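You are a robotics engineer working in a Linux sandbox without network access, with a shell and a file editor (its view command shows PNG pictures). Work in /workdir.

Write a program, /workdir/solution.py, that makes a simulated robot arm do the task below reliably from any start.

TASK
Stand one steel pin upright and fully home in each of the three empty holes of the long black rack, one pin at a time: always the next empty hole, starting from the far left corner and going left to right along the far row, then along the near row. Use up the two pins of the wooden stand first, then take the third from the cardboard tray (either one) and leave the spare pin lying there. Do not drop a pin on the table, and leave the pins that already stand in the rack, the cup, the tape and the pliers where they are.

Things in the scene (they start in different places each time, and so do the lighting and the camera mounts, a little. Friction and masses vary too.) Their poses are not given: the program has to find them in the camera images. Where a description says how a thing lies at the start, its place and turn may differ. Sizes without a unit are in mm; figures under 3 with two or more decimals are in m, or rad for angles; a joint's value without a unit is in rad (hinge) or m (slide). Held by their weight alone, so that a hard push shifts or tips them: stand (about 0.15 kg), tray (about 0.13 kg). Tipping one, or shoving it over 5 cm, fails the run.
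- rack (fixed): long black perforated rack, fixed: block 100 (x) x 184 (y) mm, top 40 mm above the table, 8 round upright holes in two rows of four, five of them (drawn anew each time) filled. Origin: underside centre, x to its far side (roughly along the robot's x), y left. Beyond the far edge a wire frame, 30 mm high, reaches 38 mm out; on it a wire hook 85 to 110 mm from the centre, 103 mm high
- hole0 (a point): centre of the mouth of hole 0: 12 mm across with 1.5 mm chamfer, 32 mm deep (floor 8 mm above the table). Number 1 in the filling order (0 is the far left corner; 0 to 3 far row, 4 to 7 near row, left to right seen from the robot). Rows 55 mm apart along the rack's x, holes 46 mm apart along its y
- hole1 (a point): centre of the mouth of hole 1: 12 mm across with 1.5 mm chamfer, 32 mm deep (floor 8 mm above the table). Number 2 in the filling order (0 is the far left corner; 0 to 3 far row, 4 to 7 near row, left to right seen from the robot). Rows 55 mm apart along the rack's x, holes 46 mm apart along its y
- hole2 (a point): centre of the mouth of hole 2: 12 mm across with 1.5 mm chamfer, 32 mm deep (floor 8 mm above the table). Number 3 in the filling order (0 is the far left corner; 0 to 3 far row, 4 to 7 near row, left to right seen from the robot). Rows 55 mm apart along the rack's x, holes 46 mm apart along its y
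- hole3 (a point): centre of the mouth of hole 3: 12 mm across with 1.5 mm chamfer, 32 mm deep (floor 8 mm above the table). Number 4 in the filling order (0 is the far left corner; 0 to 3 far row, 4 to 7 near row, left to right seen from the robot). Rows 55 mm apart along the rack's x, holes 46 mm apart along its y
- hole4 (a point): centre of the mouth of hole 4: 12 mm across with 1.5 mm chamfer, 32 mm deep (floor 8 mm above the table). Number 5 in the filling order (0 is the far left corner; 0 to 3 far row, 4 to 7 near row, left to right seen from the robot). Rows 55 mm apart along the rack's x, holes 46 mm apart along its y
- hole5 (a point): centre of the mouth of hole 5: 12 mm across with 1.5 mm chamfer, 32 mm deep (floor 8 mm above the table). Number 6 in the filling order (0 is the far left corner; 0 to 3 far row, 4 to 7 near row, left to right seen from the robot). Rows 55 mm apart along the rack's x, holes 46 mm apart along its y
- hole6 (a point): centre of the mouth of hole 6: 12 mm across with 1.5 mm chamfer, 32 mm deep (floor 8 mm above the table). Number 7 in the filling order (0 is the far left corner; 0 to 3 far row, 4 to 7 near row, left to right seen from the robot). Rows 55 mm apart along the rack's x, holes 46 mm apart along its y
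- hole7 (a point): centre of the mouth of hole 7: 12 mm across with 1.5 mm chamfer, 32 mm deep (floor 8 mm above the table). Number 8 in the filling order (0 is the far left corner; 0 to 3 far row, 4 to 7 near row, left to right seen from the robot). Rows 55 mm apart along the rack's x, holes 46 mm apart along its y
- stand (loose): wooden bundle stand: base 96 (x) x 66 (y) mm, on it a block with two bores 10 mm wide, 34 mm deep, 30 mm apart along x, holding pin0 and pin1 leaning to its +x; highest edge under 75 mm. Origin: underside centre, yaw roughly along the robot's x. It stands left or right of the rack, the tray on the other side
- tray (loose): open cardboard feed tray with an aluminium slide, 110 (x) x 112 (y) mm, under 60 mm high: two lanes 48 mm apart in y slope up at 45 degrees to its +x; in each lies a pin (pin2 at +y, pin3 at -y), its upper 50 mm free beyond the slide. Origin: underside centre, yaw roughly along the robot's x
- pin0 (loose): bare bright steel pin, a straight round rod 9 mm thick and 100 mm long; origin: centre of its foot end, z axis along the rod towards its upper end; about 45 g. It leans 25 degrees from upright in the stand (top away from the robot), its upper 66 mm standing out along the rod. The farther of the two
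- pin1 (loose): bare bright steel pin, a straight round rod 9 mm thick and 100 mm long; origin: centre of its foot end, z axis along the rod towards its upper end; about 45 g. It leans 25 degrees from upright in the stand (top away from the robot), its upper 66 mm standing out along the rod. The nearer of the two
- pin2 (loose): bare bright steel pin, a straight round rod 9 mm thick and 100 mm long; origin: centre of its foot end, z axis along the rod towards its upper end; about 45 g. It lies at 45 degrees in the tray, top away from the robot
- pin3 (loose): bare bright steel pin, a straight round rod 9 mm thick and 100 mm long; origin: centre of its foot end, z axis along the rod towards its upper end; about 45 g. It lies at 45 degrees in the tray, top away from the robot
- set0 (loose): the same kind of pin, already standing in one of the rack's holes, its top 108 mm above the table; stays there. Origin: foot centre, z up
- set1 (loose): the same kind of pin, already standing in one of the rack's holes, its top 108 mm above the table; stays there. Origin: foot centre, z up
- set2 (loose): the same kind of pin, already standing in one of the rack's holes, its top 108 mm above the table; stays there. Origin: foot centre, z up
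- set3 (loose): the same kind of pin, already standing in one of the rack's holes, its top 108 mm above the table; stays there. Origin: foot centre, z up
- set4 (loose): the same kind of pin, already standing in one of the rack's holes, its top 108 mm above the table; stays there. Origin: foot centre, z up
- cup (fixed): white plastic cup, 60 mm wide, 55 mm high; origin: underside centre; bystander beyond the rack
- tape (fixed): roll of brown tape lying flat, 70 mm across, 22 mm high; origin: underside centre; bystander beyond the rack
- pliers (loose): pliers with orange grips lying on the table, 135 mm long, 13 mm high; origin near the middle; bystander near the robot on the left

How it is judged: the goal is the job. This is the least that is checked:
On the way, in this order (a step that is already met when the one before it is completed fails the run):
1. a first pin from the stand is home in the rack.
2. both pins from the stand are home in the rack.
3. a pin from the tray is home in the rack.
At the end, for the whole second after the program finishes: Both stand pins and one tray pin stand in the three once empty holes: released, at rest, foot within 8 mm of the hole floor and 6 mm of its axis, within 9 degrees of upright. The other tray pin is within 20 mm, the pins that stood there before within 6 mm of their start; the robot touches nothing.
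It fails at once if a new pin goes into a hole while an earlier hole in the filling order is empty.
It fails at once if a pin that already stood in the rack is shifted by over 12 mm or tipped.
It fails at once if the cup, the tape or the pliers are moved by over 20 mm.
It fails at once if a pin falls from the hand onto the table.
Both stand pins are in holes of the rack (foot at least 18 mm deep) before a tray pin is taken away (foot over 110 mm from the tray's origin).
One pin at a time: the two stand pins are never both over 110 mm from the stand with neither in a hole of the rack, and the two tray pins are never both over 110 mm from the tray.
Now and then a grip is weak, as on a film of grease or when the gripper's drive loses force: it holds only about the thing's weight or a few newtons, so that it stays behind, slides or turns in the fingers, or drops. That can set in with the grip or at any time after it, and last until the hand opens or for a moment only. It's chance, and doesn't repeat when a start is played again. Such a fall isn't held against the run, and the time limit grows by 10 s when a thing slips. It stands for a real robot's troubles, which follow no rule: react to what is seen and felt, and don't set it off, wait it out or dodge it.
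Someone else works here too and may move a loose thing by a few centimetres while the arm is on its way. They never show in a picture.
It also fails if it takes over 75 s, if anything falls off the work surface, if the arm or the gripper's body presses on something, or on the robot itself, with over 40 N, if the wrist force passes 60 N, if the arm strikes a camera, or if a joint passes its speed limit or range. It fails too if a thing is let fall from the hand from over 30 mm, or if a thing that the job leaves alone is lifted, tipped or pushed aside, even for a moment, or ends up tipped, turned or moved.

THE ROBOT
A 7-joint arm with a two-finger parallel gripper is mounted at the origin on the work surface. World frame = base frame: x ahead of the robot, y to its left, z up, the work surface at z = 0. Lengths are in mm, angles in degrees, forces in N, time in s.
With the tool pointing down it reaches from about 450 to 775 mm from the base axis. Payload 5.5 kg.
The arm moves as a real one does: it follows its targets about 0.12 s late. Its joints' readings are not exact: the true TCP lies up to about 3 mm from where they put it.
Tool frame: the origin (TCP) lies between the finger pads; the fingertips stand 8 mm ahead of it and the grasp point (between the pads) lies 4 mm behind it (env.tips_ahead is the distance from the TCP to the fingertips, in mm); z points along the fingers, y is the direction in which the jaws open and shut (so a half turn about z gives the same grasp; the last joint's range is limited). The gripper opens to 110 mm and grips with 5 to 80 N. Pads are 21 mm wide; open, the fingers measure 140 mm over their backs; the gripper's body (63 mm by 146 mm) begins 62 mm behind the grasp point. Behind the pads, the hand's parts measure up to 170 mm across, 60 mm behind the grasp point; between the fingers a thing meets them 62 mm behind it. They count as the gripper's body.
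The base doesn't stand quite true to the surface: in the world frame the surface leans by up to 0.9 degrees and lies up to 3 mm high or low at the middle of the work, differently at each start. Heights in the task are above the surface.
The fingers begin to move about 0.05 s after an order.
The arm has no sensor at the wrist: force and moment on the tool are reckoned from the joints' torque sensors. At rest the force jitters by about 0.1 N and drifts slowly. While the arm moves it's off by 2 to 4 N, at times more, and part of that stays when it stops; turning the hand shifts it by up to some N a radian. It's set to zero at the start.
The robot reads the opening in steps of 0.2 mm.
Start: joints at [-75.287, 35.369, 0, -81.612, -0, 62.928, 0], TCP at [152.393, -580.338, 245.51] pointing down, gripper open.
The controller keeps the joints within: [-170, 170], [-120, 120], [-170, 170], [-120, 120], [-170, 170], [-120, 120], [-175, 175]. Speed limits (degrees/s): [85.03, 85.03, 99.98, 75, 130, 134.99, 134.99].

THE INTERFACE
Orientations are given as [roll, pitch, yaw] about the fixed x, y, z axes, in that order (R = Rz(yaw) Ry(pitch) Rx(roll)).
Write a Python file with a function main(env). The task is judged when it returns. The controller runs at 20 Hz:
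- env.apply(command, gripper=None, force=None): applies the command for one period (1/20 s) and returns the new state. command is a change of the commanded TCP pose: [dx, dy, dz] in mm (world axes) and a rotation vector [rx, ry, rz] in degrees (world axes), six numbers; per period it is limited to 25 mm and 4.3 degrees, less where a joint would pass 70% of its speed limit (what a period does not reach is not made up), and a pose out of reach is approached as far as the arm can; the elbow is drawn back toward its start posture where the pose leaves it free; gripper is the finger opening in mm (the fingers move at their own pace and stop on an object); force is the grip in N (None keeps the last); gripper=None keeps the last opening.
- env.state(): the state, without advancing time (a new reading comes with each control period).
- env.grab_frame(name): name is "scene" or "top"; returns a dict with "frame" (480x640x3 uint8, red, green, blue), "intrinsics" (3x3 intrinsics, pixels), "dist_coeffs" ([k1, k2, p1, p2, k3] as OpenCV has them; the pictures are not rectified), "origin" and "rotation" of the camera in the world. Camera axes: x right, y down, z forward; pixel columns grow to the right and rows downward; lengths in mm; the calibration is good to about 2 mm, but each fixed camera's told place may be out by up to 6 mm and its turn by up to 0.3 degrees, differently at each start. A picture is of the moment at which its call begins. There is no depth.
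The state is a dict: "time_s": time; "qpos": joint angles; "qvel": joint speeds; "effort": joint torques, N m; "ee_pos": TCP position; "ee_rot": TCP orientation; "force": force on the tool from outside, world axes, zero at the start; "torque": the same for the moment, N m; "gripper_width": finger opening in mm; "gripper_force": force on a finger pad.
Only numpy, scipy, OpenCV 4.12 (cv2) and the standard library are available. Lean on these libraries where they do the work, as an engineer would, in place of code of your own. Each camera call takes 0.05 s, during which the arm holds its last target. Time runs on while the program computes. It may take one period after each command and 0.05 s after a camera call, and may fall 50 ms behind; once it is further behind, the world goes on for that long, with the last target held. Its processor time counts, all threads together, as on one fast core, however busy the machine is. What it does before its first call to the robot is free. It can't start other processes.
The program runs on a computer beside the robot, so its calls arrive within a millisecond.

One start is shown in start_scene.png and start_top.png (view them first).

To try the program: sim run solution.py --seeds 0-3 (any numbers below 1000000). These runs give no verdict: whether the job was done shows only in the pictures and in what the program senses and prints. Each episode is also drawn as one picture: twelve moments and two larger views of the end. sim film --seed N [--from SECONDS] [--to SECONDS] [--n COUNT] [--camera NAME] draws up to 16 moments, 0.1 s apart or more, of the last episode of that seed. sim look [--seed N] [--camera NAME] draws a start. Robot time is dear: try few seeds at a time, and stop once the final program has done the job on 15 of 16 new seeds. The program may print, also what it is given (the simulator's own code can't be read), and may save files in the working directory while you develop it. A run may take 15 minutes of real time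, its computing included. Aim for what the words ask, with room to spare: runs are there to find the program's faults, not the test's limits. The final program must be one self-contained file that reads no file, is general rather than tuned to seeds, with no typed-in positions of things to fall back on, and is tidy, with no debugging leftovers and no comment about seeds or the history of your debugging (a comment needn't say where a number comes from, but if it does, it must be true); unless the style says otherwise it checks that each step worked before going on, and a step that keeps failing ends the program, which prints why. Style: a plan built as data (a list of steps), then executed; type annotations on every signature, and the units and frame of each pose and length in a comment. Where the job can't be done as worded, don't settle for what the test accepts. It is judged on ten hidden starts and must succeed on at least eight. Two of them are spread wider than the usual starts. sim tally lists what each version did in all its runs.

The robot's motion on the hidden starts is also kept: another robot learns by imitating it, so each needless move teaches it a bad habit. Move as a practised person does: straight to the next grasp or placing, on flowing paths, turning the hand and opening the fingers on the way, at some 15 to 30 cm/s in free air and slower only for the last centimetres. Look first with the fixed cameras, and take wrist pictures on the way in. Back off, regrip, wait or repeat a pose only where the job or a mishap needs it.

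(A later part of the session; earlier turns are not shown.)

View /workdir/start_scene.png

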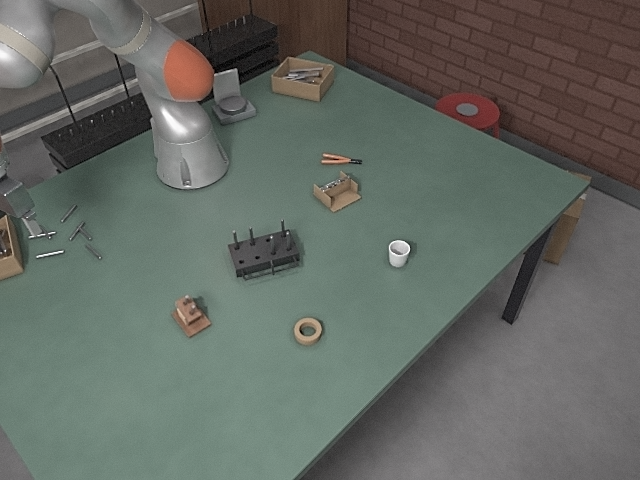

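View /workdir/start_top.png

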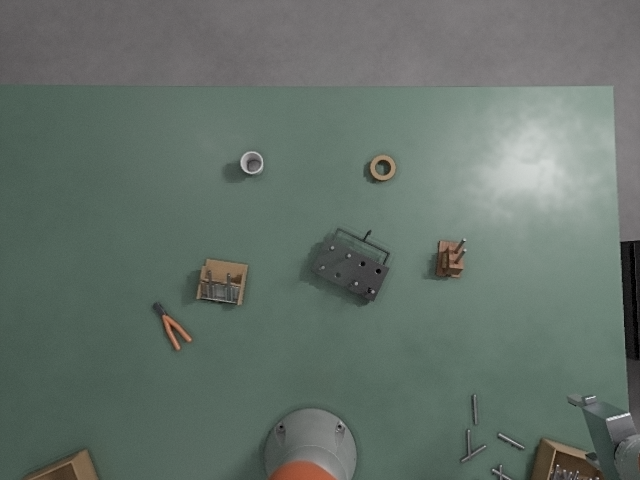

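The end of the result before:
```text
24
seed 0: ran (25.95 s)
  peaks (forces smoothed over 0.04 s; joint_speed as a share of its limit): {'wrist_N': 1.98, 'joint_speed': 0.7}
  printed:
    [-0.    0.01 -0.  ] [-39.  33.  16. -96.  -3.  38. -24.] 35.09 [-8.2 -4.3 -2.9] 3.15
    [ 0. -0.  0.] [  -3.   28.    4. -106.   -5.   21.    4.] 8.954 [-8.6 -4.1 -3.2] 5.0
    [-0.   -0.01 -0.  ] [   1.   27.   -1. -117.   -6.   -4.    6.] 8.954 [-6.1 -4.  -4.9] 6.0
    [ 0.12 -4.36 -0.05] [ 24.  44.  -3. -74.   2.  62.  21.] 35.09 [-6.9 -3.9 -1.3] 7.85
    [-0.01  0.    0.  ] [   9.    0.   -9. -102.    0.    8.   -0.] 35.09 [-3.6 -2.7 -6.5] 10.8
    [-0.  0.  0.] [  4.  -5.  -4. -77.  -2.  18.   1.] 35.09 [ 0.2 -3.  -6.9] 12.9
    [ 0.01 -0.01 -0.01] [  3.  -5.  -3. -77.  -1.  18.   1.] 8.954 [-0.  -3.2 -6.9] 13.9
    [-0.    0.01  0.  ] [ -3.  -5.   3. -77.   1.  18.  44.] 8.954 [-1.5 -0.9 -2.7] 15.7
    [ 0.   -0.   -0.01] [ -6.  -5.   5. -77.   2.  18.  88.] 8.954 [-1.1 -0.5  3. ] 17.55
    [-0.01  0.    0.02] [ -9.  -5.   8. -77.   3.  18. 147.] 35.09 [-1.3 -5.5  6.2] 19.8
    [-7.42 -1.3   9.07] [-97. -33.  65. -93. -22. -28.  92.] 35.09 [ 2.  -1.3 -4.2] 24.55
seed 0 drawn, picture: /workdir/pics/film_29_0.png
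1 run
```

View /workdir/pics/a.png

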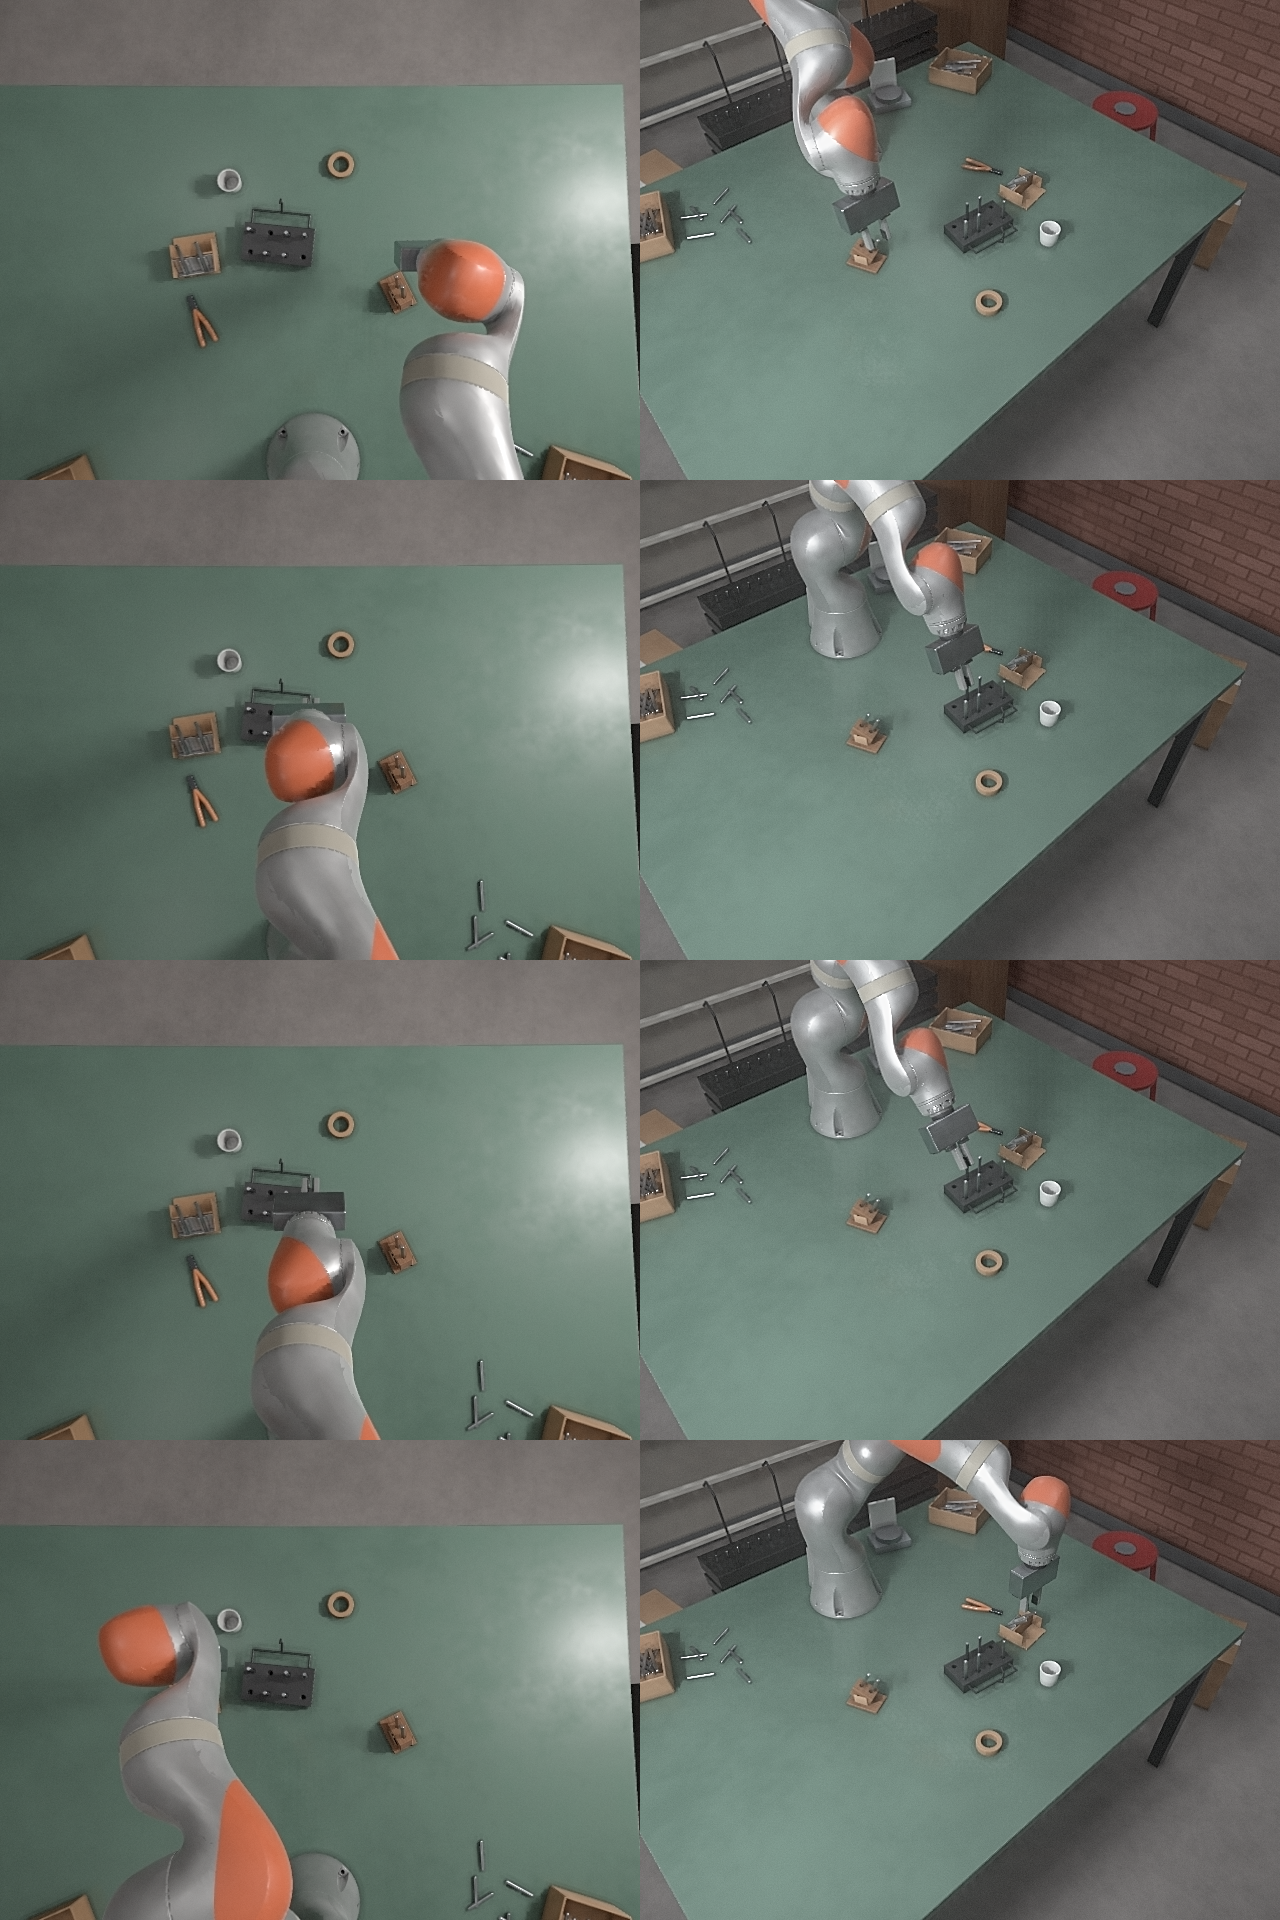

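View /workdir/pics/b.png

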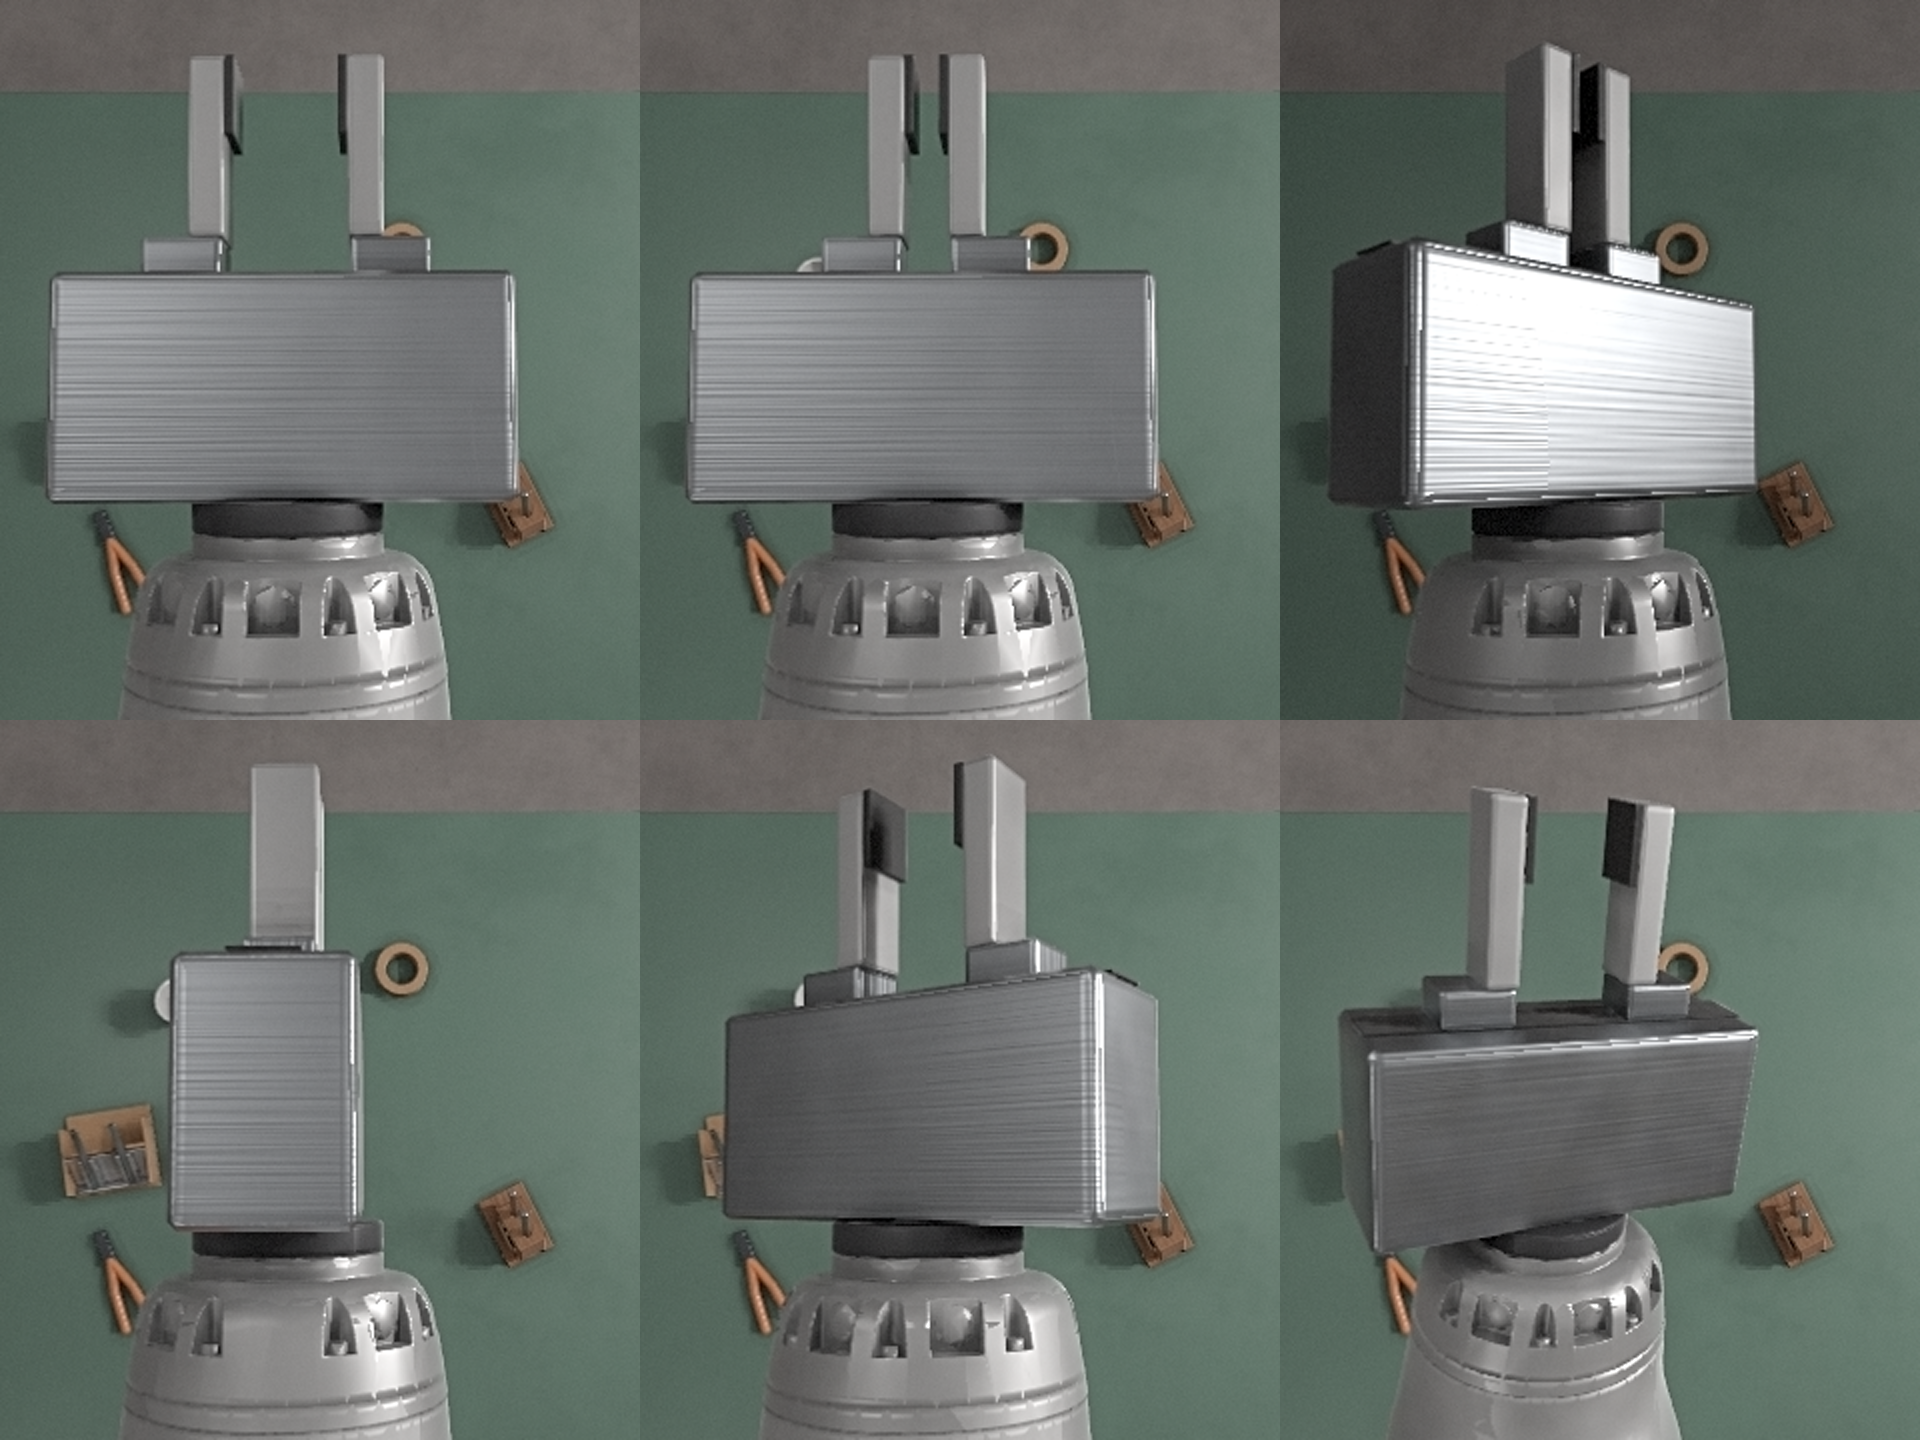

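```bash
cd /workdir; cat > c.py <<'E'
import pickle,glob,cv2,numpy as np
from scipy.spatial.transform import Rotation as Ro
D=[pickle.load(open(f,'rb')) for f in sorted(glob.glob('data/g_*.pkl'))]
def proj(f,P):
    R=Ro.from_euler('xyz',f['rotation'],degrees=True).as_matrix();c=(P-f['origin'])@R
    x=c[...,:2]/c[...,2:];x=x*(1+f['dist_coeffs'][0]*(x**2).sum(-1,keepdims=True));K=np.array(f['intrinsics'])
    return x*K[0,0]+K[:2,2]
X,Y=np.meshgrid(np.arange(330,950,2.),np.arange(-560,560,2.),indexing='ij')
out={'stand':[],'tray':[]}
for i,d in enumerate(D):
    f=d['top'][0];uv=proj(f,np.dstack([X,Y,X*0+25])).astype('f4')
    im=cv2.remap(f['frame'],uv,None,1).astype(float)
    br=(im[...,0]>im[...,1]*.93).astype('u1')
    br=cv2.morphologyEx(br,cv2.MORPH_CLOSE,np.ones((3,3)))
    s=''
    for c in cv2.findContours(br,0,1)[0]:
        (v,u),(a,b),an=cv2.minAreaRect(c);A=cv2.contourArea(c)*4
        if not 5500<A<30000 or A/(a*b*4)<.7: continue
        p=np.array([330+2*u,-560+2*v,40]);k='stand' if A<10000 else 'tray' if A<17000 else 'rack'
        s+=f' {k} {p[0]:.0f},{p[1]:.0f} r{np.hypot(*p[:2]):.0f} {(an+45)%90-45:.0f} |'
        if k in out:
            t=[]
            for n in('top','scene'):
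                q=proj(d[n][0],p);a=np.mean([x['frame'] for x in d[n]],0).astype('u1')
                t.append(cv2.resize(cv2.getRectSubPix(a,(64,64),tuple(np.round(q)+.5)),None,fx=5,fy=5,interpolation=2))
            out[k].append(np.vstack(t))
    print(i,s)
for k,v in out.items(): cv2.imwrite(f'pics/{k}.png',np.vstack([np.hstack(v[2:8]),np.hstack(v[8:14])])[...,::-1])
E
python3 c.py
```

View /workdir/pics/stand.png

View /workdir/pics/tray.png

View /workdir/pics/film_29_0.png

```text
0  tray 663,45 r665 4 | tray 570,280 r635 -8 | stand 514,-231 r564 13 |
1  stand 596,-161 r617 7 | tray 608,354 r704 -21 | rack 558,134 r573 -22 |
2  rack 568,93 r576 7 | tray 539,312 r623 -8 | stand 438,-221 r490 -27 |
3  stand 653,-213 r687 -11 | tray 583,376 r693 -15 | tray 472,-15 r472 -13 |
4  tray 660,-62 r663 6 | tray 577,-277 r640 6 | stand 466,314 r562 4 |
5  stand 615,-236 r658 18 | rack 601,56 r603 29 | tray 495,299 r578 -6 |
6  rack 660,125 r671 -17 | tray 606,318 r684 26 | stand 478,-228 r529 -3 |
7  stand 621,276 r679 -7 | rack 598,-36 r599 6 | tray 472,-267 r542 -2 |
8  tray 539,-267 r601 19 | stand 501,355 r614 -9 | tray 470,-38 r472 5 |
9  rack 626,0 r626 -23 | tray 531,-268 r595 11 | stand 518,175 r547 12 |
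10  tray 589,-14 r590 21 | tray 574,303 r649 4 | stand 480,-305 r569 -3 |
11  tray 591,-6 r591 0 | tray 456,-383 r595 23 | stand 382,350 r517 14 |
12  rack 629,150 r646 19 | tray 536,308 r618 16 | stand 457,-357 r579 43 |
13  tray 610,-3 r610 16 | stand 597,-267 r654 18 | tray 459,177 r492 5 |
14  rack 635,13 r636 -11 | stand 449,166 r479 -20 | tray 407,-351 r537 7 |
15  tray 556,-41 r558 27 | tray 469,-324 r570 7 | stand 426,251 r495 -22 |
16  stand 551,-298 r626 -19 | tray 518,162 r543 -18 | rack 503,-107 r514 15 |
17  stand 620,321 r698 14 | tray 552,-237 r601 -32 | tray 501,55 r504 0 |
18  rack 767,-498 r914 0 | tray 655,-0 r655 -7 | tray 595,-250 r645 4 | stand 436,197 r478 2 |
19  tray 628,-227 r668 -20 | stand 556,382 r674 6 | tray 495,3 r495 0 |
20  tray 670,-36 r671 1 | tray 517,-213 r559 8 | stand 440,247 r505 0 |
21  tray 615,-304 r686 -20 | tray 573,-48 r575 7 | stand 558,235 r605 34 |
22  tray 902,-484 r1024 0 | tray 610,-312 r685 5 | rack 616,41 r618 -27 | stand 526,268 r590 6 |
23  tray 609,234 r652 0 | rack 529,-12 r529 6 | stand 472,-161 r498 14 |
24  stand 501,-300 r584 7 | tray 464,54 r467 -8 | tray 463,325 r565 -15 |
25  stand 546,-173 r572 -18 | tray 523,66 r528 11 | tray 406,365 r546 -35 |
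26  stand 588,197 r620 39 | tray 487,-62 r491 -14 | tray 465,-279 r543 -6 |
27  tray 650,-5 r650 0 | tray 618,210 r652 11 | stand 499,-345 r607 13 |
```

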